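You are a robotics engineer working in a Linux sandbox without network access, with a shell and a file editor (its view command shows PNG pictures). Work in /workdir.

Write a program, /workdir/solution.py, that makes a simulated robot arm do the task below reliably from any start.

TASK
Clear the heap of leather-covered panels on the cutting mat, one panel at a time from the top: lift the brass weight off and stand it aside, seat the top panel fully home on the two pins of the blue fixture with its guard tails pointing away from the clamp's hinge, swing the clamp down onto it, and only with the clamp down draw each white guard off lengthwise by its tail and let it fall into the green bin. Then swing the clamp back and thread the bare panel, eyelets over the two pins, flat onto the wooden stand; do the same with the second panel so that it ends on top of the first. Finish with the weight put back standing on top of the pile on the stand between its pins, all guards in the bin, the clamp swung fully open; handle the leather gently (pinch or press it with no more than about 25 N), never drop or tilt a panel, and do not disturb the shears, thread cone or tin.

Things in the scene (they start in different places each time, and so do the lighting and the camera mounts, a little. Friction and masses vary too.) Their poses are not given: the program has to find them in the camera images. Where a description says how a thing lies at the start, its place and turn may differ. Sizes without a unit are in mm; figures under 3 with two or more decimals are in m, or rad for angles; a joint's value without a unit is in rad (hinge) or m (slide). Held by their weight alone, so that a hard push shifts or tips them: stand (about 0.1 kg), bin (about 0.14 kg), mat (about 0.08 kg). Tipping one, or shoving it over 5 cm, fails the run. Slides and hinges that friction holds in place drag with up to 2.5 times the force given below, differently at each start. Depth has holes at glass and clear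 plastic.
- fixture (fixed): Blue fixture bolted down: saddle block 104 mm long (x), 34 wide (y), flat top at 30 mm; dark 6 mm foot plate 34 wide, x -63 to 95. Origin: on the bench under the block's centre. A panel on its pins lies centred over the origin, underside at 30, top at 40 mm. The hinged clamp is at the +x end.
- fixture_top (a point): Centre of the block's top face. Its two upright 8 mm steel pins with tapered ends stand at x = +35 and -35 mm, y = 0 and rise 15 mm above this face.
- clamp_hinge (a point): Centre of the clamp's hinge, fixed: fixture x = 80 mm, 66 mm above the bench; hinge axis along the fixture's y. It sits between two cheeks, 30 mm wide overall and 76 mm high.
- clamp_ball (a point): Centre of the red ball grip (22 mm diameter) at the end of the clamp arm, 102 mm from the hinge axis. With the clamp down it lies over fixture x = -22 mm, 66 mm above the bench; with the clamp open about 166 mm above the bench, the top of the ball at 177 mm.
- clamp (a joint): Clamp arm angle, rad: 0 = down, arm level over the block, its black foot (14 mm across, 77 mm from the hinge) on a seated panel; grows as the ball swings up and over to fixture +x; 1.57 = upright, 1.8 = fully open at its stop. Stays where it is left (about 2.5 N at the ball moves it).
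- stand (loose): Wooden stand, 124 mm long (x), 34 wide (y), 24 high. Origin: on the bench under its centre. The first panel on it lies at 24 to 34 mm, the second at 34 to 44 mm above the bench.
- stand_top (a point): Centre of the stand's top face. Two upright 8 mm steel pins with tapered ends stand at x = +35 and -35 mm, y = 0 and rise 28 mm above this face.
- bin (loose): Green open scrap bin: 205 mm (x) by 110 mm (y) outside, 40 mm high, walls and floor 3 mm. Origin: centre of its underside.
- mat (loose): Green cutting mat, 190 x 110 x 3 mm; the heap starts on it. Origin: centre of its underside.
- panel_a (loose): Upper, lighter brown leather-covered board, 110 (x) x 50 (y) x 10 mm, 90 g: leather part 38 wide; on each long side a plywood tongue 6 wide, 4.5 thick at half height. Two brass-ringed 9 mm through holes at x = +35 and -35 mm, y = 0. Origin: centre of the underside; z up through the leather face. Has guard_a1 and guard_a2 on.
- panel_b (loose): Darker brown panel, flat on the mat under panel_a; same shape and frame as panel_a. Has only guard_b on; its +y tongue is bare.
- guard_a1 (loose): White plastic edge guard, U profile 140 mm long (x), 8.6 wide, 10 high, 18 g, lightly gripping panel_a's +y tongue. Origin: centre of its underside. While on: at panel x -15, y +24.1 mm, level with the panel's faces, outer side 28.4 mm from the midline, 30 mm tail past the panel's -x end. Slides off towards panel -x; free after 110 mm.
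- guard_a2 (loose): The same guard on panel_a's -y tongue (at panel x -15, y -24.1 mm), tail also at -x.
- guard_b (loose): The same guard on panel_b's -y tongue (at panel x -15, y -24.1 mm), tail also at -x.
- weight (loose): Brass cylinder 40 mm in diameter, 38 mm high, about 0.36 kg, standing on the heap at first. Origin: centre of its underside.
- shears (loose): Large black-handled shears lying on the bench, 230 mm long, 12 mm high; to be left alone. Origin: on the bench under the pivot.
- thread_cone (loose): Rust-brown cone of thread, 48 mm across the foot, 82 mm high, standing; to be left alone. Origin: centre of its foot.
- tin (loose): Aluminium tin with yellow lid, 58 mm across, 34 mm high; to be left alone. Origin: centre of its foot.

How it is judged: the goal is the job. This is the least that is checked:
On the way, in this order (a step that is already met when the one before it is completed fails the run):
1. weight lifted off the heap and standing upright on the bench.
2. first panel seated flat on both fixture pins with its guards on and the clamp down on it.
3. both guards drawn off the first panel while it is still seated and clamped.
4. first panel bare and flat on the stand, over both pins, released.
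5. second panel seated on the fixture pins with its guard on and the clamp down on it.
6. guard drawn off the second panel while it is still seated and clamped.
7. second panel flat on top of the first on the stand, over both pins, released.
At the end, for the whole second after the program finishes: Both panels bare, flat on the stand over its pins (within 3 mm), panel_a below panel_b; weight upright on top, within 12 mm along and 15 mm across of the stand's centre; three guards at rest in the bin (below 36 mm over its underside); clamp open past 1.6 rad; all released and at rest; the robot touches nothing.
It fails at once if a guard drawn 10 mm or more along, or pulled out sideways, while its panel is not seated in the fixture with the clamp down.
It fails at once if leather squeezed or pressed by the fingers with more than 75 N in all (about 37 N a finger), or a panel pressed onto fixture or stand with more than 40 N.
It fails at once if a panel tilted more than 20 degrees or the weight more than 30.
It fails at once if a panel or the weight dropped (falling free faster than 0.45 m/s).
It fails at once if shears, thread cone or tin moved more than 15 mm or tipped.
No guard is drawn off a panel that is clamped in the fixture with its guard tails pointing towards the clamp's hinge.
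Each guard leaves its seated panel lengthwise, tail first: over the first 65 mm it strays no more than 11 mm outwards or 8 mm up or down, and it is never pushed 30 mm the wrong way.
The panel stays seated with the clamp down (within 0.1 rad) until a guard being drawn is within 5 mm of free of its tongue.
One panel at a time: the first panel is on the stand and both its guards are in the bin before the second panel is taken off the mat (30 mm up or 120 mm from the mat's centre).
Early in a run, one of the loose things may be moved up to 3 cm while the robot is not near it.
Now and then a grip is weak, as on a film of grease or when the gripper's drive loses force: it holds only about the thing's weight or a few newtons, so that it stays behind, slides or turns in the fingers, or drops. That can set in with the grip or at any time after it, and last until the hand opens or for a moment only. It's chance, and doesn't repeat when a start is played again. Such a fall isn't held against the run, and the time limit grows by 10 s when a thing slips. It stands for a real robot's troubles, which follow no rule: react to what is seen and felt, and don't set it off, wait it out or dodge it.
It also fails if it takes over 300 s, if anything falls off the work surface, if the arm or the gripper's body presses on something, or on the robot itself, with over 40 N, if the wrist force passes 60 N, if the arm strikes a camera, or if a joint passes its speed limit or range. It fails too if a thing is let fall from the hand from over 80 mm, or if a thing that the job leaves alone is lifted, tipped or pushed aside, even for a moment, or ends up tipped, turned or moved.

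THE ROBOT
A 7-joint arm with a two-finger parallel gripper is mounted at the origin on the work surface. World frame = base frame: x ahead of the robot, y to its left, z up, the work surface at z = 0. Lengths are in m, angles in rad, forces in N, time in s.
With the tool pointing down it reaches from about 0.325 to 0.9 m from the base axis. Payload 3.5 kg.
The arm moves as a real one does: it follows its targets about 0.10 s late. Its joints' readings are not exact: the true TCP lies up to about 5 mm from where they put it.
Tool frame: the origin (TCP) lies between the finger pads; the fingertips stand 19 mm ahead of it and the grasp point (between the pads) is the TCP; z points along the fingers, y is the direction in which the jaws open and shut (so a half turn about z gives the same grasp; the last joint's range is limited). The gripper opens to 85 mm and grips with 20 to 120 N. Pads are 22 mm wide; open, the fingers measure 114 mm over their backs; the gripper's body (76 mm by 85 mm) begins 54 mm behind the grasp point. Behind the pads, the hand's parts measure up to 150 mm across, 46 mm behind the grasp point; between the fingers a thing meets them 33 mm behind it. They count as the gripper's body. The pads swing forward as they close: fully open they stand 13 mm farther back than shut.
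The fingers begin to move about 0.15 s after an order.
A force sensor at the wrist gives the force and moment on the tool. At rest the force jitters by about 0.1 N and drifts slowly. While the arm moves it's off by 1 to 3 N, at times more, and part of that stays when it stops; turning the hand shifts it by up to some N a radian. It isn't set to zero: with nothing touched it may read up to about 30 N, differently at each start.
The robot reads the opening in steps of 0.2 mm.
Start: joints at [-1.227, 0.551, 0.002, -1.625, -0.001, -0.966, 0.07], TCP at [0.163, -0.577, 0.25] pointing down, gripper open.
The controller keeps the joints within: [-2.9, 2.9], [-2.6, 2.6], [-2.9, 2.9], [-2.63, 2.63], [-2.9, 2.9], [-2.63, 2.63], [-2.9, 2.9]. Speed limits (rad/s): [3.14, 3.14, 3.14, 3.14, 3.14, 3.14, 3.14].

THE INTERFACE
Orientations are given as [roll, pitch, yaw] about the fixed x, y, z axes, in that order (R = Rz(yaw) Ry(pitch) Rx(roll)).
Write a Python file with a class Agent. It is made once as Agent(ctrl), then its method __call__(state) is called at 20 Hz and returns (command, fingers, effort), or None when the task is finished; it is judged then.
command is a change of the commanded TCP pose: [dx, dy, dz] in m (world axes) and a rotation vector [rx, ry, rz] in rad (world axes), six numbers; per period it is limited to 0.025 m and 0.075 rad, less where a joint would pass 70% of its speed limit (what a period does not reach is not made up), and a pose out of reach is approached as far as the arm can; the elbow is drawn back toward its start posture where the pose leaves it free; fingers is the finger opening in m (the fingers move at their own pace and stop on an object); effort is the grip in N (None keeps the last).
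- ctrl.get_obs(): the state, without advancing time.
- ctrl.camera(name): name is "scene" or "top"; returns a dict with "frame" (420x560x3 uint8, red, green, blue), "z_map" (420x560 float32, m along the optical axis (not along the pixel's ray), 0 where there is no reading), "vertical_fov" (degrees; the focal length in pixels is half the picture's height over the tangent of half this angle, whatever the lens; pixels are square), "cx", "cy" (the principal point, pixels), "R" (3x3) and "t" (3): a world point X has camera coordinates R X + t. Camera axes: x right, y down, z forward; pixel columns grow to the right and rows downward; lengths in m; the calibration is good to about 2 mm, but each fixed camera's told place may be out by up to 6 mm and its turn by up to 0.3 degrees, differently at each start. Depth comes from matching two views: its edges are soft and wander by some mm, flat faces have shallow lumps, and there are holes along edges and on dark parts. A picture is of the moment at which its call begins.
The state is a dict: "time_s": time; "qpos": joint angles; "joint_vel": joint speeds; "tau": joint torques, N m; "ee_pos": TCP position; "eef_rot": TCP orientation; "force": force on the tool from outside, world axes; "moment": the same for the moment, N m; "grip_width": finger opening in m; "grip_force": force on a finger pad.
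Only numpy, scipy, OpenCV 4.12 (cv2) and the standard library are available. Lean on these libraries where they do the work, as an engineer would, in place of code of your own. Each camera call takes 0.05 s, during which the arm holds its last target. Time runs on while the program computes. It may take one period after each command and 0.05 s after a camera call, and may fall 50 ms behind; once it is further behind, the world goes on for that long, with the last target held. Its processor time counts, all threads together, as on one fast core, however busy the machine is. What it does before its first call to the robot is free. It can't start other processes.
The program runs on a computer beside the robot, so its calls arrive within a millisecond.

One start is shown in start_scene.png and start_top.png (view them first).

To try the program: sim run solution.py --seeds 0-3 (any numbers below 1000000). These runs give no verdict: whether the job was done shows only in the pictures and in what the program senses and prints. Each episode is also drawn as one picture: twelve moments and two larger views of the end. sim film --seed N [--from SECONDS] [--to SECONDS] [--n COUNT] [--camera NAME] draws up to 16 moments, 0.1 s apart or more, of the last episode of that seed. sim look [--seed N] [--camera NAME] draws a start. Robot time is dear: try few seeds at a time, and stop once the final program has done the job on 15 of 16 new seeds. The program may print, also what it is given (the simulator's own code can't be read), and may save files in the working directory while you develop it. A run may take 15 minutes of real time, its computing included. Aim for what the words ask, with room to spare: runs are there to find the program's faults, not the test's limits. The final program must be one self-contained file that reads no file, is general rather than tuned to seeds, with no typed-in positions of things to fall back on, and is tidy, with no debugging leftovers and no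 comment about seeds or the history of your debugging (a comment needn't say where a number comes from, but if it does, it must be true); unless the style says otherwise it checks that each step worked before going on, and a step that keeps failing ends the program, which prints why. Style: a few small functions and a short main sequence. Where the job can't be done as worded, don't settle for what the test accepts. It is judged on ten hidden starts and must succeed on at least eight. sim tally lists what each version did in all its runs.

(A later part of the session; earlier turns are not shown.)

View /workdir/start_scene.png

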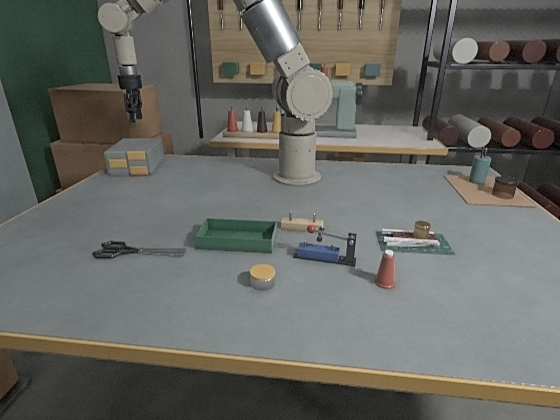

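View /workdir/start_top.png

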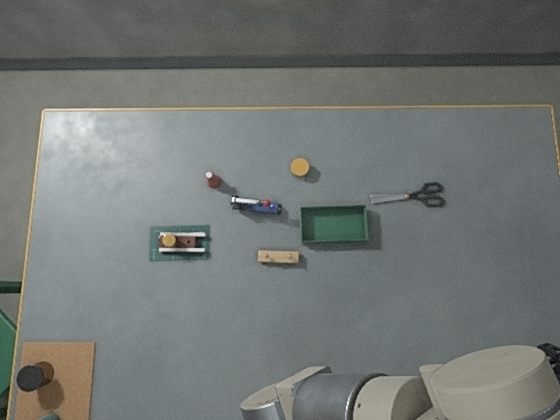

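```bash
cd /workdir; cat > p2_arm0.py <<'E'

import pickle
class Arm:
    def __init__(self, ctrl):
        self.ctrl = ctrl
        self.state = ctrl.get_obs()
        self.pos = np.array(self.state["ee_pos"], float)
        self.rot = Rotation.from_euler("xyz", self.state["eef_rot"])
        self.yaw = self.state["eef_rot"][2]
        self.fingers, self.effort = 0.085, 20.0
        self.log=[]; self.tag=''
    def step(self, pos=None, yaw=None):
        pos = self.pos if pos is None else np.array(pos, float)
        self.yaw = self.yaw if yaw is None else yaw
        rot = Rotation.from_euler("xyz", [np.pi, 0, self.yaw])
        command = np.r_[pos - self.pos, (rot * self.rot.inv()).as_rotvec()]
        self.pos, self.rot = pos, rot
        yield command, self.fingers, self.effort
        self.log.append(dict(self.state,cmd=self.pos.copy(),yaw=self.yaw,f=self.fingers,tag=self.tag))
    def wait(self,t):
        for _ in range(round(t/DT)): yield from self.step()
    def move(self,pos,yaw=None,speed=.35):
        p0,y0=self.pos,self.yaw; yaw=y0 if yaw is None else yaw; d=np.linalg.norm(pos-p0)
        n=int(np.ceil(max(1.57*d/speed,np.sqrt(5*d/1.5),1.57*abs(yaw-y0)/1.3,.1)/DT))
        for i in range(1,n+1):
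            s=(1-np.cos(np.pi*i/n))/2
            yield from self.step(p0+s*(pos-p0),y0+s*(yaw-y0))
    def touch(self,d,v,lim,mx):
        yield from self.wait(.4); f0=self.state['force'].copy(); d=np.array(d,float)
        for i in range(int(mx/v/DT)):
            yield from self.step(self.pos+d*v*DT)
            if (f0-self.state['force'])@d>lim: break
        yield from self.wait(.5)
class Agent:
    def __init__(s,ctrl): s.c=ctrl; s.a=Arm(ctrl); s.g=s.run(); s.pics=[]
    def __call__(s,st):
        s.a.state=st; r=next(s.g,None)
        if r is None: pickle.dump((s.a.log,s.pics),open('data/exp.pkl','wb'))
        return r
    def pic(s): s.pics.append((s.a.pos.copy(),s.c.camera('top'),s.c.camera('scene')))
    def run(s):
        a=s.a; v=View([s.c.camera('top') for _ in range(3)]); f=find_fixture(v); w,l=find_weight(v,[.023]); print(f,w)
        a.tag='move'
        P=np.array([.48,-.12,.12])
        yield from a.move(P,0); yield from a.wait(.6); s.pic()
        for wd in (0,.03,.057,.085):
            a.fingers=wd; a.tag='f%g'%wd
            yield from a.move(np.r_[P[:2],.028-wd*.1]); yield from a.wait(.6); a.tag='touch%g'%wd
            yield from a.touch([0,0,-1],.01 if wd else .02,3,.03); print(wd,a.state['grip_width'],a.state['ee_pos'],a.pos,a.state['force'])
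            a.tag='up'; yield from a.move(np.r_[P[:2],.035])
        a.tag='move'; a.fingers=.06
        yield from a.move(np.r_[P[:2],.22]); yield from a.move(np.r_[f[:2],.22],f[2]); s.pic()
        p=to_world(f,(0,.004)); yield from a.move(np.r_[p,.04]); yield from a.wait(.5); s.pic()
        a.tag='close'; f0=a.state['force'].copy()
        while a.fingers>.02 and np.linalg.norm(a.state['force']-f0)<12:
            a.fingers-=.001; yield from a.step()
        yield from a.wait(.5)
        a.tag='side'; yield from a.move(np.r_[to_world(f,(0,.003)),.04]); yield from a.wait(.5)
        yield from a.move(np.r_[to_world(f,(0,.002)),.04]); yield from a.wait(.5)
        a.tag='open';a.fingers=.07; yield from a.wait(.6)
        a.tag='move';yield from a.move(np.r_[p,.22]); yield from a.move(np.r_[w,.22],f[2]-np.pi/2); s.pic()
        yield from a.move(np.r_[w,.052]); yield from a.wait(.5); a.tag='closew'
        while a.fingers>.03:
            a.fingers-=.001; yield from a.step()
        yield from a.wait(.3); a.fingers=0; yield from a.wait(.4); a.tag='lift'
        yield from a.move(np.r_[w,.07]); yield from a.wait(.5); s.pic()
        yield from a.move(np.r_[w,.057]); a.tag='put'; yield from a.touch([0,0,-1],.01,3,.03)
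        a.fingers=.07; yield from a.wait(.5); a.tag='move'; yield from a.move(np.r_[w,.2])
        for p in ([.36,0,.2],[.36,-.2,.2],[.4,-.4,.2]):
            yield from a.move(np.array(p)); yield from a.wait(.3); s.pic()
E
cat p1_vision.py p2_arm0.py > exp.py; time sim run exp.py --seeds 5
cat > t3.py <<'E'
import pickle,numpy as np,cv2
np.set_printoptions(precision=2,suppress=True,linewidth=200)
log,pics=pickle.load(open('data/exp.pkl','rb'))
tag=None
for i,l in enumerate(log):
    if l['tag']!=tag: tag=l['tag']; f0=l['force']; m0=l['moment']
    if tag in('touch0','side','open','lift','put') or (tag in('close','closew')and i%1==0) or (i<70 and i%3==0) or (tag=='f0' and i%2):
        print(tag,'%.2f'%l['time_s'],(l['cmd']-l['ee_pos'])*1e3,'z%.2f'%(l['ee_pos'][2]*1e3),l['force']-f0,(l['moment']-m0),'%.1f %.1f %.1f'%(l['f']*1e3,l['grip_width']*1e3,l['grip_force']))
cv2.imwrite('a.png',np.vstack([np.hstack([p[1]['frame'] for p in pics[i:i+4]]) for i in (0,4)]+[np.hstack([p[2]['frame'] for p in pics[1:5]])])[...,::-1])
E
python3 t3.py
```

View /workdir/a.png

```text
seed 5: ran (39.56 s, 0.11 s of it while the program computed)
  peaks (forces smoothed over 0.04 s; joint_speed as a share of its limit): {'wrist_N': 33.75, 'joint_speed': 0.46}
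  printed:
    [0.6745277  0.11846124 1.48605076] [0.58260801 0.34923333]
    0 0.0 [ 0.47864292 -0.12026042  0.02110004] [ 0.48  -0.12   0.019] [-2.3221521  -8.59988392 28.60255547]
    0.03 0.029987 [ 0.47876042 -0.12024544  0.0206855 ] [ 0.48   -0.12    0.0195] [ -0.25510437 -11.01647304  13.25081475]
    0.057 0.057109 [ 0.47884871 -0.12024643  0.01669369] [ 0.48   -0.12    0.0153] [  0.13802833 -11.37314357  15.25382767]
    0.085 0.084995 [ 0.47892759 -0.12025533  0.00808781] [ 0.48  -0.12   0.007] [  0.46063236 -13.2124466   12.61361413]
seed 5 drawn, picture: /workdir/pics/film_19_5.png
1 run
move 0.31 [ 0.17  0.42 -0.14] z250.12 [0. 0. 0.] [0. 0. 0.] 85.0 85.4 0.0
move 0.46 [ 3.43  5.55 -1.63] z249.84 [-0.2  -0.23  0.28] [-0.03  0.01 -0.  ] 85.0 85.0 0.0
move 0.61 [ 7.87  9.69 -2.81] z247.18 [-0.36 -0.36  0.21] [-0.03  0.01  0.01] 85.0 85.0 0.0
move 0.76 [10.9  13.84 -4.32] z242.90 [-0.22 -0.01 -0.15] [-0.02  0.01  0.02] 85.0 85.0 0.0
move 0.91 [13.19 17.72 -5.66] z236.71 [-0.22  0.2  -0.41] [-0.04  0.01  0.05] 85.0 85.0 0.0
move 1.06 [15.4  21.18 -6.91] z228.91 [-1.84  0.63 -0.12] [-0.03  0.    0.09] 85.0 85.0 0.0
move 1.21 [17.13 23.97 -7.96] z219.71 [-1.27  0.7   0.79] [-0.04 -0.01  0.13] 85.0 85.0 0.0
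move 1.36 [18.29 25.98 -8.74] z209.36 [ 0.04 -0.07 -0.69] [-0.04 -0.02  0.18] 85.0 85.0 0.0
move 1.51 [18.88 27.14 -9.24] z198.21 [-0.28 -1.16  0.44] [-0.03 -0.02  0.24] 85.0 85.0 0.0
move 1.66 [18.84 27.37 -9.43] z186.64 [-0.2   0.77 -0.45] [-0.04 -0.04  0.3 ] 85.0 85.0 0.0
move 1.81 [18.03 26.83 -9.88] z175.58 [-0.7  -1.08  0.15] [-0.04 -0.05  0.37] 85.0 85.0 0.0
move 1.96 [16.84 25.19 -9.39] z164.21 [-0.74 -0.52  0.88] [-0.03 -0.05  0.43] 85.0 85.0 0.0
move 2.11 [15.09 22.68 -8.61] z153.54 [ 0.48 -0.36 -0.05] [-0.04 -0.07  0.5 ] 85.0 85.0 0.0
move 2.26 [13.84 19.02 -7.28] z143.64 [-1.23 -0.72 -0.41] [-0.02 -0.06  0.55] 85.0 85.0 0.0
move 2.41 [11.15 15.19 -6.1 ] z135.48 [-1.29 -1.71 -0.34] [-0.03 -0.09  0.59] 85.0 85.0 0.0
move 2.56 [ 8.27 10.81 -4.75] z128.97 [ 0.3  -1.07 -0.34] [-0.04 -0.09  0.63] 85.0 85.0 0.0
move 2.71 [ 4.81  5.54 -2.92] z123.98 [0.05 0.01 0.02] [-0.01 -0.1   0.65] 85.0 85.0 0.0
move 2.86 [ 1.96  1.71 -1.01] z121.01 [-0.59 -0.48 -0.21] [-0.04 -0.1   0.66] 85.0 85.0 0.0
move 3.01 [ 0.97  0.59 -0.4 ] z120.40 [-0.4  -0.91 -0.07] [-0.05 -0.1   0.66] 85.0 85.0 0.0
move 3.16 [ 1.05  0.8  -0.49] z120.49 [-0.47 -1.05  0.07] [-0.05 -0.09  0.66] 85.0 85.0 0.0
move 3.31 [ 1.08  0.55 -0.35] z120.35 [-0.59 -0.9  -0.01] [-0.06 -0.08  0.66] 85.0 85.0 0.0
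move 3.46 [ 1.11  0.36 -0.25] z120.25 [-0.67 -0.92 -0.18] [-0.06 -0.1   0.67] 85.0 85.0 0.0
f0 3.66 [ 1.2   0.32 -6.12] z119.96 [-0.39 -0.    0.28] [-0.01  0.03 -0.  ] 0.0 85.0 0.0
f0 3.71 [  0.63   0.45 -11.94] z118.47 [-0.03  0.22  0.91] [ 0.    0.04 -0.  ] 0.0 85.0 0.0
f0 3.76 [ -0.8    0.7  -17.49] z114.49 [ 0.38 -0.43  1.35] [-0.01 -0.   -0.  ] 0.0 79.5 0.0
f0 3.86 [ -1.06   0.68 -23.46] z97.46 [ 0.89 -0.23  0.11] [-0.    0.01 -0.01] 0.0 65.9 0.0
f0 3.96 [ -0.14   0.36 -22.72] z73.72 [ 0.47 -0.04  0.09] [-0.    0.01 -0.  ] 0.0 51.2 0.0
f0 4.06 [  1.    -0.01 -15.69] z49.85 [0.39 0.09 0.21] [-0. -0.  0.] 0.0 35.7 0.0
f0 4.16 [ 2.52 -0.44 -4.12] z32.12 [-0.06 -0.12 -1.51] [-0.01 -0.01  0.  ] 0.0 19.7 0.0
f0 4.26 [ 3.62 -0.5   2.22] z25.78 [-0.18  0.39 -0.97] [0.01 0.03 0.01] 0.0 4.2 0.0
f0 4.36 [1.21 0.21 0.18] z27.82 [0.63 0.01 0.43] [ 0.   -0.02 -0.  ] 0.0 0.0 0.0
f0 4.46 [ 0.28  0.4  -1.08] z29.08 [0.19 0.29 0.41] [ 0. -0. -0.] 0.0 0.0 0.0
f0 4.56 [ 0.13  0.36 -1.24] z29.24 [-0.05  0.11 -0.03] [ 0.    0.01 -0.01] 0.0 0.0 0.0
f0 4.66 [ 0.09  0.4  -1.31] z29.31 [ 0.26 -0.03  0.03] [-0.01 -0.   -0.  ] 0.0 0.0 0.0
f0 4.76 [ 0.55  0.34 -0.86] z28.86 [ 0.07  0.11 -0.03] [-0.01  0.01 -0.01] 0.0 0.0 0.0
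touch0 4.81 [ 0.71  0.3  -0.67] z28.67 [0. 0. 0.] [0. 0. 0.] 0.0 0.0 0.0
touch0 4.86 [ 0.83  0.29 -0.52] z28.52 [0.08 0.11 0.24] [-0.01 -0.   -0.  ] 0.0 0.0 0.0
touch0 4.91 [ 0.91  0.27 -0.42] z28.42 [ 0.05  0.01 -0.01] [-0.   -0.    0.01] 0.0 0.0 0.0
touch0 4.96 [ 0.97  0.26 -0.35] z28.35 [ 0.05 -0.01  0.08] [0.   0.   0.01] 0.0 0.0 0.0
touch0 5.01 [ 1.    0.26 -0.32] z28.32 [ 0.08 -0.07  0.24] [ 0.   -0.    0.01] 0.0 0.0 0.0
touch0 5.06 [ 1.03  0.25 -0.29] z28.29 [0.12 0.05 0.23] [-0.01  0.    0.  ] 0.0 0.0 0.0
touch0 5.11 [ 1.06  0.25 -0.27] z28.27 [0.15 0.04 0.23] [-0. -0.  0.] 0.0 0.0 0.0
touch0 5.16 [ 1.07  0.25 -0.26] z28.26 [ 0.21 -0.02  0.24] [0. 0. 0.] 0.0 0.0 0.0
touch0 5.21 [ 1.07  0.25 -1.25] z28.25 [ 0.06 -0.    0.32] [0. 0. 0.] 0.0 0.0 0.0
touch0 5.26 [ 1.04  0.28 -2.09] z28.09 [ 0.36 -0.07  0.41] [ 0.01 -0.    0.  ] 0.0 0.0 0.0
touch0 5.31 [ 1.25  0.23 -2.42] z27.42 [ 0.36 -0.18  0.24] [-0.01 -0.01 -0.  ] 0.0 0.0 0.0
touch0 5.36 [ 1.37  0.19 -2.3 ] z26.30 [ 0.15  0.27 -0.02] [-0.   -0.01 -0.  ] 0.0 0.0 0.0
touch0 5.41 [ 1.39  0.18 -2.13] z25.13 [ 0.38  0.15 -0.01] [-0.   -0.01 -0.01] 0.0 0.0 0.0
touch0 5.46 [ 1.43  0.16 -1.99] z23.99 [ 0.22  0.22 -0.25] [-0.01 -0.01 -0.  ] 0.0 0.0 0.0
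touch0 5.51 [ 1.43  0.16 -1.92] z22.92 [ 0.05 -0.1   0.15] [-0.02 -0.01  0.01] 0.0 0.0 0.0
touch0 5.56 [ 1.39  0.18 -1.91] z21.91 [ 0.43 -0.14  0.05] [-0.   -0.01 -0.  ] 0.0 0.0 0.0
touch0 5.61 [ 1.35  0.25 -2.15] z21.15 [-1.22  4.05 25.15] [ 0.94  0.27 -0.  ] 0.0 0.0 13.1
touch0 5.66 [ 1.35  0.23 -2.13] z21.13 [-2.75  3.83 26.58] [0.8  0.58 0.  ] 0.0 0.0 13.3
touch0 5.71 [ 1.35  0.26 -2.1 ] z21.10 [-3.39  5.53 32.76] [ 1.16  0.72 -0.01] 0.0 0.0 16.2
touch0 5.76 [ 1.34  0.26 -2.09] z21.09 [-3.96  5.41 34.22] [ 1.14  0.85 -0.01] 0.0 0.0 17.1
touch0 5.81 [ 1.34  0.26 -2.1 ] z21.10 [-3.87  5.13 31.98] [ 1.09  0.83 -0.01] 0.0 0.0 15.9
touch0 5.86 [ 1.35  0.25 -2.11] z21.11 [-3.92  4.97 31.07] [ 1.05  0.83 -0.  ] 0.0 0.0 15.4
touch0 5.91 [ 1.35  0.25 -2.1 ] z21.10 [-4.2   5.09 31.37] [ 1.07  0.89 -0.01] 0.0 0.0 15.5
touch0 5.96 [ 1.36  0.25 -2.1 ] z21.10 [-4.38  5.26 31.53] [ 1.08  0.93 -0.01] 0.0 0.0 15.6
touch0 6.01 [ 1.35  0.26 -2.1 ] z21.10 [-4.23  5.15 31.28] [ 1.08  0.92 -0.  ] 0.0 0.0 15.6
touch0 6.06 [ 1.36  0.26 -2.1 ] z21.10 [-4.24  5.16 31.22] [ 1.07  0.91 -0.  ] 0.0 0.0 15.5
touch0 6.11 [ 1.36  0.26 -2.1 ] z21.10 [-4.32  4.98 31.27] [ 1.07  0.92 -0.01] 0.0 0.0 15.6
close 19.21 [ 0.87  0.05 -0.63] z40.63 [0. 0. 0.] [0. 0. 0.] 59.0 60.0 0.0
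close 19.26 [ 0.94  0.15 -0.48] z40.48 [ 0.08 -0.23  0.06] [-0.02  0.    0.  ] 58.0 60.0 0.0
close 19.31 [ 0.95  0.26 -0.43] z40.43 [ 0.05 -0.13  0.14] [-0.02  0.    0.01] 57.0 60.0 0.0
close 19.36 [ 0.91  0.27 -0.4 ] z40.40 [ 0.02 -0.03  0.13] [-0.01 -0.01  0.  ] 56.0 59.0 0.0
close 19.41 [ 0.87  0.24 -0.37] z40.37 [ 0.01 -0.11  0.19] [-0.01 -0.01  0.01] 55.0 58.1 0.0
close 19.46 [ 0.86  0.17 -0.32] z40.32 [ 0.17 -0.09  0.07] [-0.01  0.    0.01] 54.0 57.1 0.0
close 19.51 [ 0.87  0.14 -0.28] z40.28 [ 0.06 -0.1   0.02] [-0.01 -0.01  0.01] 53.0 56.0 0.0
close 19.56 [ 0.94  0.14 -0.25] z40.25 [ 0.13 -0.14  0.14] [-0.02 -0.01  0.01] 52.0 55.0 0.0
close 19.61 [ 1.    0.16 -0.23] z40.23 [ 0.07 -0.1   0.12] [-0.01 -0.    0.  ] 51.0 54.1 0.0
close 19.66 [ 1.03  0.15 -0.22] z40.22 [ 0.15 -0.03  0.17] [-0.01 -0.01  0.01] 50.0 53.1 0.0
close 19.71 [ 1.05  0.16 -0.23] z40.23 [ 0.17 -0.08  0.14] [-0.01 -0.02  0.01] 49.0 52.0 0.0
close 19.76 [ 0.62  0.17 -0.39] z40.39 [0.57 0.13 0.2 ] [-0.   -0.18  0.01] 48.0 51.0 0.6
close 19.81 [ 0.13  0.18 -0.59] z40.59 [ 2.22 -0.3  -0.55] [-0.11 -0.34  0.  ] 47.0 50.0 0.9
close 19.86 [-0.31  0.22 -0.75] z40.75 [ 3.34 -0.42 -0.73] [-0.11 -0.57  0.02] 46.0 49.1 1.4
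close 19.91 [-0.75  0.27 -0.91] z40.91 [ 4.94 -0.66 -0.84] [-0.14 -0.84  0.02] 45.0 48.1 2.1
close 19.96 [-1.2   0.3  -1.05] z41.05 [ 6.05 -0.91 -0.44] [-0.14 -1.17  0.03] 44.0 47.0 2.9
close 20.01 [-1.65  0.34 -1.2 ] z41.20 [ 7.25 -1.   -0.01] [-0.13 -1.42  0.04] 43.0 46.0 3.5
close 20.06 [-2.12  0.37 -1.35] z41.35 [ 8.05 -0.91  0.06] [-0.14 -1.62  0.03] 42.0 45.1 4.0
close 20.11 [-2.57  0.4  -1.5 ] z41.50 [ 8.89 -1.03  0.7 ] [-0.14 -1.8   0.04] 41.0 44.1 4.4
close 20.16 [-3.04  0.44 -1.65] z41.65 [ 9.84 -1.    0.89] [-0.15 -1.98  0.03] 40.0 43.2 4.8
close 20.21 [-3.5   0.48 -1.79] z41.79 [10.75 -1.07  1.07] [-0.17 -2.16  0.03] 39.0 42.2 5.3
close 20.26 [-3.95  0.51 -1.92] z41.92 [11.48 -1.27  1.18] [-0.19 -2.34  0.04] 38.0 41.1 5.7
close 20.31 [-4.41  0.56 -2.03] z42.03 [12.34 -1.24  1.21] [-0.2  -2.53  0.04] 37.0 40.1 6.2
close 20.36 [-4.87  0.59 -2.15] z42.15 [13.39 -1.64  1.06] [-0.23 -2.71  0.03] 37.0 39.2 6.7
close 20.41 [-5.32  0.64 -2.26] z42.26 [14.21 -1.59  0.63] [-0.27 -2.88  0.03] 37.0 38.2 7.1
close 20.46 [-5.79  0.68 -2.37] z42.37 [15.09 -1.78  0.34] [-0.29 -3.05  0.03] 37.0 37.2 7.5
close 20.51 [-5.8   0.67 -2.39] z42.39 [14.64 -2.   -0.45] [-0.39 -2.94  0.01] 37.0 37.1 7.4
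close 20.56 [-5.8   0.68 -2.39] z42.39 [14.47 -2.2  -0.56] [-0.42 -2.89  0.01] 37.0 37.1 7.3
close 20.61 [-5.8   0.67 -2.39] z42.39 [14.47 -2.08 -1.25] [-0.44 -2.85  0.  ] 37.0 37.1 7.2
close 20.66 [-5.8   0.67 -2.39] z42.39 [14.2  -2.35 -1.23] [-0.46 -2.82  0.  ] 37.0 37.1 7.1
close 20.71 [-5.8   0.67 -2.39] z42.39 [14.07 -2.31 -1.33] [-0.46 -2.8   0.  ] 37.0 37.1 7.1
close 20.76 [-5.81  0.67 -2.39] z42.39 [14.12 -2.3  -1.17] [-0.46 -2.79  0.01] 37.0 37.1 7.1
close 20.81 [-5.81  0.68 -2.39] z42.39 [13.98 -2.33 -1.06] [-0.47 -2.78  0.01] 37.0 37.1 7.0
side 20.86 [-5.31  0.63 -2.39] z42.39 [0. 0. 0.] [0. 0. 0.] 37.0 37.1 7.0
side 20.91 [-4.84  0.6  -2.38] z42.38 [-0.7  -0.08  0.57] [-0.    0.13 -0.01] 37.0 37.1 6.6
side 20.96 [-4.87  0.6  -2.38] z42.38 [-1.74  0.22  1.89] [ 0.06  0.33 -0.  ] 37.0 37.1 6.1
side 21.01 [-4.91  0.59 -2.37] z42.37 [-2.63  0.43  2.94] [0.1  0.49 0.01] 37.0 37.1 5.6
side 21.06 [-4.91  0.6  -2.37] z42.37 [-2.8   0.32  3.2 ] [ 0.08  0.51 -0.  ] 37.0 37.1 5.6
side 21.11 [-4.9   0.61 -2.36] z42.36 [-2.74  0.39  3.02] [ 0.09  0.49 -0.  ] 37.0 37.1 5.6
side 21.16 [-4.91  0.6  -2.37] z42.37 [-2.63  0.42  2.81] [0.08 0.49 0.  ] 37.0 37.1 5.6
side 21.21 [-4.91  0.6  -2.37] z42.37 [-2.63  0.32  2.73] [0.07 0.48 0.01] 37.0 37.1 5.6
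side 21.26 [-4.91  0.6  -2.37] z42.37 [-2.58  0.4   2.66] [ 0.07  0.48 -0.  ] 37.0 37.1 5.6
side 21.31 [-4.91  0.6  -2.37] z42.37 [-2.7   0.27  2.74] [0.07 0.48 0.  ] 37.0 37.1 5.6
side 21.36 [-4.91  0.6  -2.37] z42.37 [-2.59  0.38  2.71] [0.07 0.48 0.  ] 37.0 37.1 5.6
side 21.41 [-4.9   0.61 -2.37] z42.37 [-2.57  0.34  2.8 ] [ 0.07  0.48 -0.  ] 37.0 37.1 5.6
side 21.46 [-4.41  0.56 -2.37] z42.37 [-2.58  0.39  2.67] [0.07 0.48 0.  ] 37.0 37.1 5.7
side 21.51 [-3.92  0.52 -2.36] z42.36 [-3.07  0.33  2.68] [0.07 0.54 0.  ] 37.0 37.1 5.5
side 21.56 [-3.96  0.53 -2.37] z42.37 [-4.23  0.76  4.12] [0.14 0.75 0.01] 37.0 37.1 4.9
side 21.61 [-4.    0.53 -2.36] z42.36 [-5.11  0.81  5.42] [0.17 0.91 0.01] 37.0 37.1 4.4
side 21.66 [-4.    0.53 -2.36] z42.36 [-5.15  0.74  5.57] [0.15 0.93 0.01] 37.0 37.1 4.4
side 21.71 [-4.    0.54 -2.36] z42.36 [-5.12  0.83  5.36] [0.16 0.92 0.01] 37.0 37.1 4.4
side 21.76 [-4.    0.54 -2.37] z42.37 [-5.03  0.83  5.2 ] [0.15 0.91 0.01] 37.0 37.1 4.4
side 21.81 [-3.99  0.54 -2.36] z42.36 [-5.01  0.78  5.14] [0.16 0.91 0.01] 37.0 37.1 4.5
side 21.86 [-3.99  0.54 -2.36] z42.36 [-4.96  0.72  5.17] [0.15 0.9  0.01] 37.0 37.1 4.5
side 21.91 [-4.    0.53 -2.36] z42.36 [-4.98  0.7   5.05] [0.15 0.9  0.01] 37.0 37.1 4.5
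side 21.96 [-3.99  0.54 -2.36] z42.36 [-4.92  0.68  5.07] [0.15 0.91 0.02] 37.0 37.1 4.5
side 22.01 [-4.    0.53 -2.36] z42.36 [-4.95  0.72  5.07] [0.14 0.9  0.01] 37.0 37.1 4.5
open 22.06 [-3.99  0.53 -2.36] z42.36 [0. 0. 0.] [0. 0. 0.] 70.0 37.1 4.5
open 22.11 [-3.99  0.54 -2.36] z42.36 [ 0.02  0.01 -0.02] [ 0. -0. -0.] 70.0 37.1 4.5
open 22.16 [-3.99  0.53 -2.36] z42.36 [ 0.04 -0.04 -0.03] [ 0. -0. -0.] 70.0 37.1 4.5
open 22.21 [-1.26  0.39 -1.52] z41.52 [-6.02  1.83 -2.27] [0.39 1.36 0.02] 70.0 43.0 1.2
open 22.26 [ 1.39 -0.09 -0.33] z40.33 [-9.65  1.93 -3.73] [ 0.33  1.92 -0.01] 70.0 50.2 0.0
open 22.31 [ 1.86 -0.37  0.15] z39.85 [-8.86  1.85 -4.15] [ 0.34  1.86 -0.01] 70.0 57.7 0.0
open 22.36 [ 1.8 -0.1  0.1] z39.90 [-8.69  1.7  -3.73] [ 0.31  1.84 -0.01] 70.0 64.9 0.0
open 22.41 [1.92 0.26 0.1 ] z39.90 [-8.65  1.42 -3.62] [ 0.31  1.84 -0.  ] 70.0 69.7 0.0
open 22.46 [2.05 0.43 0.13] z39.87 [-8.71  1.36 -3.85] [ 0.31  1.85 -0.  ] 70.0 69.9 0.0
open 22.51 [2.11 0.43 0.1 ] z39.90 [-8.88  1.27 -3.91] [ 0.32  1.85 -0.  ] 70.0 69.9 0.0
open 22.56 [2.04 0.37 0.06] z39.94 [-8.7   1.31 -3.95] [ 0.32  1.85 -0.01] 70.0 69.9 0.0
open 22.61 [ 1.88  0.33 -0.01] z40.01 [-8.83  1.52 -3.92] [ 0.32  1.85 -0.01] 70.0 69.9 0.0
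closew 26.81 [ 0.99  0.15 -0.58] z52.58 [0. 0. 0.] [0. 0. 0.] 69.0 69.9 0.0
closew 26.86 [ 1.03  0.2  -0.47] z52.47 [ 0.28  0.01 -0.04] [-0.01 -0.   -0.  ] 68.0 69.9 0.0
closew 26.91 [ 1.04  0.22 -0.41] z52.41 [0.19 0.12 0.09] [ 0.   -0.01 -0.  ] 67.0 69.9 0.0
closew 26.96 [ 1.05  0.24 -0.37] z52.37 [0.21 0.12 0.1 ] [-0. -0.  0.] 66.0 69.0 0.0
closew 27.01 [ 1.06  0.24 -0.34] z52.34 [0.23 0.14 0.01] [-0. -0. -0.] 65.0 68.0 0.0
closew 27.06 [ 1.07  0.25 -0.32] z52.32 [0.19 0.07 0.03] [-0.  0.  0.] 64.0 67.0 0.0
closew 27.11 [ 1.08  0.26 -0.31] z52.31 [ 0.28  0.05 -0.02] [ 0. -0.  0.] 63.0 66.1 0.0
closew 27.16 [ 1.09  0.27 -0.28] z52.28 [ 0.13 -0.04  0.07] [ 0.01 -0.   -0.  ] 62.0 64.9 0.0
closew 27.21 [ 1.1   0.27 -0.27] z52.27 [0.2  0.19 0.1 ] [-0. -0.  0.] 61.0 64.0 0.0
closew 27.26 [ 1.1   0.27 -0.27] z52.27 [ 0.19 -0.04  0.06] [-0. -0.  0.] 60.0 63.0 0.0
closew 27.31 [ 1.1   0.27 -0.26] z52.26 [0.24 0.09 0.07] [ 0.01 -0.    0.01] 59.0 62.1 0.0
closew 27.36 [ 1.11  0.28 -0.25] z52.25 [0.19 0.24 0.02] [-0.  0.  0.] 58.0 61.1 0.0
closew 27.41 [ 1.11  0.27 -0.26] z52.26 [0.27 0.03 0.11] [-0.    0.01  0.  ] 57.0 60.0 0.0
closew 27.46 [ 1.11  0.28 -0.25] z52.25 [ 0.2  -0.    0.04] [ 0.01 -0.    0.01] 56.0 59.0 0.0
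closew 27.51 [ 1.11  0.27 -0.25] z52.25 [0.16 0.07 0.1 ] [0.   0.   0.01] 55.0 58.1 0.0
closew 27.56 [ 1.12  0.27 -0.25] z52.25 [0.13 0.01 0.08] [-0.  0.  0.] 54.0 57.1 0.0
closew 27.61 [ 1.11  0.27 -0.25] z52.25 [ 0.21  0.07 -0.04] [ 0. -0. -0.] 53.0 56.0 0.0
closew 27.66 [ 1.12  0.28 -0.24] z52.24 [0.11 0.05 0.02] [0.   0.   0.01] 52.0 55.0 0.0
closew 27.71 [ 1.11  0.28 -0.24] z52.24 [ 0.13  0.04 -0.06] [-0.   -0.01  0.  ] 51.0 54.1 0.0
closew 27.76 [ 1.11  0.26 -0.25] z52.25 [0.18 0.13 0.18] [ 0.03 -0.    0.  ] 50.0 53.1 0.1
closew 27.81 [ 1.   -0.13 -0.33] z52.33 [ 0.46  0.56 -0.09] [0.09 0.   0.  ] 49.0 52.0 0.2
closew 27.86 [ 0.96 -0.46 -0.41] z52.41 [0.31 0.96 0.38] [0.2  0.01 0.01] 48.0 51.0 0.5
closew 27.91 [ 0.89 -0.68 -0.48] z52.48 [0.13 1.81 0.89] [0.36 0.01 0.01] 47.0 50.0 0.9
closew 27.96 [ 0.85 -0.74 -0.54] z52.54 [0.46 2.1  1.41] [ 0.42 -0.05  0.01] 46.0 49.1 1.0
closew 28.01 [ 0.83 -0.63 -0.56] z52.56 [0.58 1.96 1.39] [ 0.42 -0.07  0.  ] 45.0 48.1 1.0
closew 28.06 [ 0.87 -0.4  -0.5 ] z52.50 [0.37 2.06 1.47] [ 0.42 -0.08  0.  ] 44.0 47.0 1.0
closew 28.11 [ 0.93 -0.16 -0.43] z52.43 [0.66 1.86 1.2 ] [ 0.41 -0.08 -0.  ] 43.0 46.0 1.0
closew 28.16 [ 0.97 -0.02 -0.37] z52.37 [0.52 1.96 1.09] [ 0.41 -0.08  0.  ] 42.0 45.1 1.0
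closew 28.21 [ 1.    0.06 -0.32] z52.32 [0.56 2.05 1.25] [ 0.4  -0.09 -0.  ] 41.0 44.1 1.0
closew 28.26 [ 1.03  0.09 -0.3 ] z52.30 [0.61 2.07 1.05] [ 0.41 -0.08  0.  ] 40.0 43.0 1.0
closew 28.31 [ 1.04  0.14 -0.29] z52.29 [0.73 1.97 1.04] [ 0.4  -0.08  0.  ] 39.0 42.0 1.0
closew 28.36 [ 1.07  0.17 -0.26] z52.26 [0.67 2.02 1.26] [ 0.41 -0.08 -0.01] 38.0 41.1 1.0
closew 28.41 [ 1.07  0.16 -0.31] z52.31 [0.21 2.2  2.03] [ 0.48 -0.02  0.01] 37.0 40.1 3.6
closew 28.46 [ 1.05  0.21 -0.43] z52.43 [0.32 2.15 3.29] [ 0.57 -0.08  0.  ] 36.0 39.3 20.3
closew 28.51 [ 1.04  0.2  -0.44] z52.44 [-0.18  2.19  3.35] [0.54 0.04 0.01] 35.0 39.3 20.3
closew 28.56 [ 1.04  0.19 -0.44] z52.44 [-0.17  1.99  3.38] [0.47 0.05 0.01] 34.0 39.3 20.3
closew 28.61 [ 1.04  0.19 -0.44] z52.44 [-0.09  2.01  3.25] [0.49 0.04 0.01] 33.0 39.3 20.3
closew 28.66 [ 1.04  0.19 -0.44] z52.44 [-0.14  1.99  3.64] [0.49 0.06 0.01] 32.0 39.3 20.3
closew 28.71 [ 1.04  0.19 -0.44] z52.44 [-0.24  2.08  3.95] [0.49 0.07 0.01] 31.0 39.3 20.3
closew 28.76 [ 1.04  0.19 -0.44] z52.44 [-0.32  2.08  4.12] [0.5  0.07 0.01] 30.0 39.3 20.3
closew 28.81 [ 1.03  0.19 -0.43] z52.43 [-0.35  2.08  4.44] [0.49 0.08 0.  ] 30.0 39.3 20.3
closew 28.86 [ 1.03  0.19 -0.44] z52.44 [-0.38  2.08  4.66] [0.5  0.09 0.01] 30.0 39.3 20.4
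closew 28.91 [ 1.03  0.19 -0.43] z52.43 [-0.39  2.11  4.91] [0.51 0.1  0.01] 30.0 39.3 20.4
closew 28.96 [ 1.03  0.18 -0.43] z52.43 [-0.44  2.14  5.12] [0.51 0.11 0.01] 30.0 39.3 20.4
closew 29.01 [ 1.04  0.18 -0.43] z52.43 [-0.47  2.19  5.31] [0.51 0.11 0.  ] 30.0 39.3 20.4
closew 29.06 [ 1.03  0.19 -0.43] z52.43 [-0.46  2.05  5.44] [0.52 0.12 0.01] 30.0 39.3 20.4
closew 29.11 [ 1.03  0.17 -0.44] z52.44 [-0.56  2.08  5.29] [0.51 0.11 0.  ] 0.0 39.3 20.4
closew 29.16 [ 1.03  0.18 -0.44] z52.44 [-0.47  2.21  5.4 ] [0.52 0.12 0.01] 0.0 39.3 20.4
closew 29.21 [ 1.03  0.17 -0.44] z52.44 [-0.44  2.22  5.41] [0.51 0.12 0.  ] 0.0 39.3 20.4
closew 29.26 [ 1.03  0.18 -0.44] z52.44 [-0.58  2.09  5.36] [0.52 0.12 0.01] 0.0 39.3 20.4
closew 29.31 [ 1.03  0.18 -0.44] z52.44 [-0.58  2.13  5.38] [0.52 0.12 0.  ] 0.0 39.3 20.4
closew 29.36 [ 1.03  0.18 -0.45] z52.45 [-0.6   2.13  5.45] [0.52 0.12 0.01] 0.0 39.3 20.4
closew 29.41 [ 1.03  0.17 -0.44] z52.44 [-0.5   2.22  5.43] [0.51 0.12 0.02] 0.0 39.3 20.4
closew 29.46 [ 1.03  0.17 -0.44] z52.44 [-0.55  2.23  5.41] [0.52 0.12 0.01] 0.0 39.3 20.4
lift 29.51 [1.03 0.17 1.27] z52.45 [0. 0. 0.] [0. 0. 0.] 0.0 39.3 20.4
lift 29.56 [1.05 0.18 5.72] z52.50 [ 1.26 -0.26 -5.33] [-0.11 -0.22 -0.  ] 0.0 39.3 20.1
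lift 29.61 [ 2.32  1.29 10.8 ] z52.98 [ 0.6  -2.24 -9.73] [-0.5  -0.13 -0.01] 0.0 39.3 20.6
lift 29.66 [ 3.73  2.55 12.43] z55.85 [ -0.67  -3.07 -10.92] [-0.61  0.01  0.  ] 0.0 39.3 20.6
lift 29.71 [2.96 2.31 8.43] z61.57 [-0.22 -2.38 -9.25] [-0.54 -0.09  0.  ] 0.0 39.3 20.7
lift 29.76 [1.44 1.43 2.41] z67.59 [ 0.08 -2.22 -7.57] [-0.53 -0.1  -0.  ] 0.0 39.3 20.7
lift 29.81 [ 0.1   0.47 -1.42] z71.42 [ 0.61 -1.88 -7.1 ] [-0.49 -0.17 -0.  ] 0.0 39.3 20.7
lift 29.86 [-0.09  0.09 -2.34] z72.34 [ 1.01 -2.1  -7.36] [-0.49 -0.15 -0.  ] 0.0 39.3 20.7
lift 29.91 [ 0.74  0.25 -1.49] z71.49 [ 0.15 -2.67 -8.16] [-0.54 -0.08 -0.  ] 0.0 39.3 20.7
lift 29.96 [ 1.15  0.19 -0.77] z70.77 [ 0.54 -2.26 -8.89] [-0.52 -0.08 -0.02] 0.0 39.3 20.7
lift 30.01 [ 1.04  0.09 -0.64] z70.64 [ 0.73 -2.26 -8.33] [-0.5  -0.11 -0.01] 0.0 39.3 20.7
lift 30.06 [ 1.01  0.16 -0.47] z70.47 [ 0.7  -2.33 -8.32] [-0.51 -0.12 -0.  ] 0.0 39.3 20.7
lift 30.11 [ 1.12  0.31 -0.28] z70.28 [ 0.5  -2.13 -8.42] [-0.52 -0.1  -0.01] 0.0 39.3 20.7
lift 30.16 [ 1.19  0.4  -0.19] z70.19 [ 0.64 -2.37 -8.45] [-0.52 -0.11 -0.  ] 0.0 39.3 20.7
lift 30.21 [ 1.25  0.43 -0.07] z70.07 [ 0.68 -2.26 -8.36] [-0.52 -0.11 -0.01] 0.0 39.3 20.7
lift 30.36 [ 1.47  0.52 -1.01] z69.77 [ 0.51 -2.22 -8.44] [-0.51 -0.1  -0.01] 0.0 39.3 20.7
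lift 30.41 [ 1.3   0.41 -4.22] z69.73 [ 0.1  -2.29 -8.16] [-0.53 -0.08 -0.01] 0.0 39.3 20.7
lift 30.46 [ 0.62  0.03 -7.65] z69.14 [ 0.51 -2.08 -7.38] [-0.51 -0.1  -0.  ] 0.0 39.3 20.7
lift 30.51 [-0.01 -0.33 -8.62] z66.86 [ 0.63 -1.79 -7.32] [-0.49 -0.17 -0.01] 0.0 39.3 20.7
lift 30.56 [ 0.41 -0.17 -5.77] z62.77 [ 1.39 -1.72 -7.65] [-0.49 -0.16 -0.01] 0.0 39.3 20.7
put 30.61 [ 1.66  0.42 -1.44] z58.44 [0. 0. 0.] [0. 0. 0.] 0.0 39.3 20.7
put 30.66 [2.7  0.94 1.25] z55.75 [-0.42 -0.24 -1.01] [-0.03  0.04 -0.  ] 0.0 39.3 20.6
put 30.71 [2.64 0.98 1.75] z55.25 [-0.4  -0.29 -0.58] [-0.02  0.04 -0.  ] 0.0 39.3 20.6
put 30.76 [1.75 0.67 1.  ] z56.00 [0.33 0.12 0.3 ] [ 0.02 -0.04  0.01] 0.0 39.3 20.7
put 30.81 [1.32 0.56 0.56] z56.44 [ 0.24 -0.06  0.51] [ 0.01 -0.05 -0.  ] 0.0 39.3 20.7
put 30.86 [1.39 0.61 0.42] z56.58 [-0.48 -0.49  0.12] [-0.02  0.02  0.  ] 0.0 39.3 20.7
put 30.91 [1.11 0.32 0.09] z56.91 [-0.02 -0.21  0.14] [ 0.02 -0.03  0.01] 0.0 39.3 20.7
put 30.96 [ 0.96  0.17 -0.21] z57.21 [-0.15 -0.2   0.23] [-0.01 -0.03 -0.  ] 0.0 39.3 20.7
put 31.01 [ 0.97  0.13 -0.77] z57.27 [-0.13 -0.33  0.22] [-0.01 -0.02 -0.  ] 0.0 39.3 20.7
put 31.06 [ 0.98  0.15 -1.18] z57.18 [-0.25 -0.25  0.19] [-0.   -0.01 -0.  ] 0.0 39.3 20.7
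put 31.11 [ 0.95  0.14 -1.48] z56.98 [-0.23 -0.31  0.1 ] [-0.01 -0.01  0.  ] 0.0 39.3 20.7
put 31.16 [ 0.9   0.11 -1.81] z56.81 [-0.29 -0.27  0.24] [-0.01  0.    0.  ] 0.0 39.3 20.7
put 31.21 [ 0.76  0.03 -2.07] z56.57 [-0.23 -0.4   0.25] [ 0.01 -0.02 -0.  ] 0.0 39.3 20.7
put 31.26 [ 0.73  0.02 -2.03] z56.03 [-0.25 -0.45  0.15] [ 0.01 -0.01 -0.01] 0.0 39.3 20.7
put 31.31 [ 0.88  0.09 -1.81] z55.31 [ 0.07 -0.43  0.16] [-0.  0.  0.] 0.0 39.3 20.7
put 31.36 [ 1.01  0.16 -1.59] z54.59 [-0.   -0.3   0.04] [-0. -0. -0.] 0.0 39.3 20.7
put 31.41 [ 1.07  0.2  -1.42] z53.92 [-0.04 -0.16 -0.09] [-0.   -0.01  0.  ] 0.0 39.3 20.7
put 31.46 [ 1.1   0.21 -1.31] z53.31 [-0.13 -0.36  0.12] [ 0.   -0.01 -0.  ] 0.0 39.3 20.7
put 31.51 [ 1.11  0.24 -1.26] z52.76 [-0.22 -0.39  0.08] [-0.01 -0.01 -0.  ] 0.0 39.3 20.7
put 31.56 [ 1.04  0.23 -1.55] z52.55 [-1.9  -0.73  4.22] [-0.06  0.3   0.01] 0.0 39.3 21.0
put 31.61 [ 1.    0.23 -1.49] z52.49 [-2.66 -0.8   9.03] [-0.06  0.47  0.01] 0.0 39.3 21.4
put 31.66 [ 0.99  0.23 -1.48] z52.48 [-3.14 -0.86 10.18] [-0.04  0.55  0.01] 0.0 39.3 21.5
put 31.71 [ 0.99  0.23 -1.46] z52.46 [-3.49 -0.78 11.68] [-0.03  0.62  0.01] 0.0 39.3 21.6
put 31.76 [ 0.98  0.22 -1.46] z52.46 [-3.68 -0.92 12.48] [-0.03  0.65  0.01] 0.0 39.3 21.6
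put 31.81 [ 0.98  0.22 -1.46] z52.46 [-3.81 -0.81 13.07] [-0.03  0.68  0.01] 0.0 39.3 21.7
put 31.86 [ 0.98  0.23 -1.45] z52.45 [-3.91 -0.86 13.89] [-0.03  0.71  0.01] 0.0 39.3 21.7
put 31.91 [ 0.97  0.22 -1.45] z52.45 [-4.03 -0.85 14.54] [-0.03  0.73  0.  ] 0.0 39.3 21.8
put 31.96 [ 0.97  0.23 -1.44] z52.44 [-4.26 -0.92 15.04] [-0.02  0.76  0.01] 0.0 39.3 21.8
put 32.01 [ 0.97  0.22 -1.44] z52.44 [-4.34 -0.9  15.86] [-0.02  0.78  0.01] 0.0 39.3 21.9
put 32.06 [ 0.97  0.23 -1.43] z52.43 [-4.51 -0.8  16.28] [-0.03  0.81  0.  ] 0.0 39.3 21.9
put 32.11 [ 0.97  0.22 -1.43] z52.43 [-4.5  -0.86 16.05] [-0.02  0.8   0.  ] 70.0 39.3 21.9
put 32.16 [ 0.97  0.23 -1.43] z52.43 [-4.35 -0.78 15.99] [-0.01  0.79  0.  ] 70.0 39.3 21.9
put 32.21 [ 0.97  0.22 -1.43] z52.43 [-4.52 -0.83 16.04] [-0.03  0.8   0.  ] 70.0 39.3 21.9
put 32.26 [ 0.52 -0.05 -0.61] z51.61 [-0.05 -0.04  3.71] [-0.01 -0.02 -0.01] 70.0 45.3 0.0
put 32.31 [0.95 0.29 0.1 ] z50.90 [-0.3  -0.22  2.98] [-0.03  0.02  0.  ] 70.0 52.5 0.0
put 32.36 [ 0.74  0.22 -0.35] z51.35 [-0.04 -0.18  3.71] [-0.01 -0.02 -0.  ] 70.0 60.0 0.0
put 32.41 [ 0.56  0.13 -0.48] z51.48 [ 0.04 -0.23  3.82] [-0.01 -0.03  0.  ] 70.0 67.0 0.0
put 32.46 [0.92 0.26 0.  ] z51.00 [-0.23 -0.17  3.52] [-0.01  0.    0.  ] 70.0 69.9 0.0
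put 32.51 [1.02 0.27 0.08] z50.92 [-0.32 -0.44  3.45] [-0.01 -0.    0.01] 70.0 69.9 0.0
put 32.56 [ 0.88  0.19 -0.14] z51.14 [-0.19 -0.19  3.81] [-0.   -0.01 -0.  ] 70.0 69.9 0.0

real	0m59.624s
user	0m0.024s
sys	0m0.004s
```

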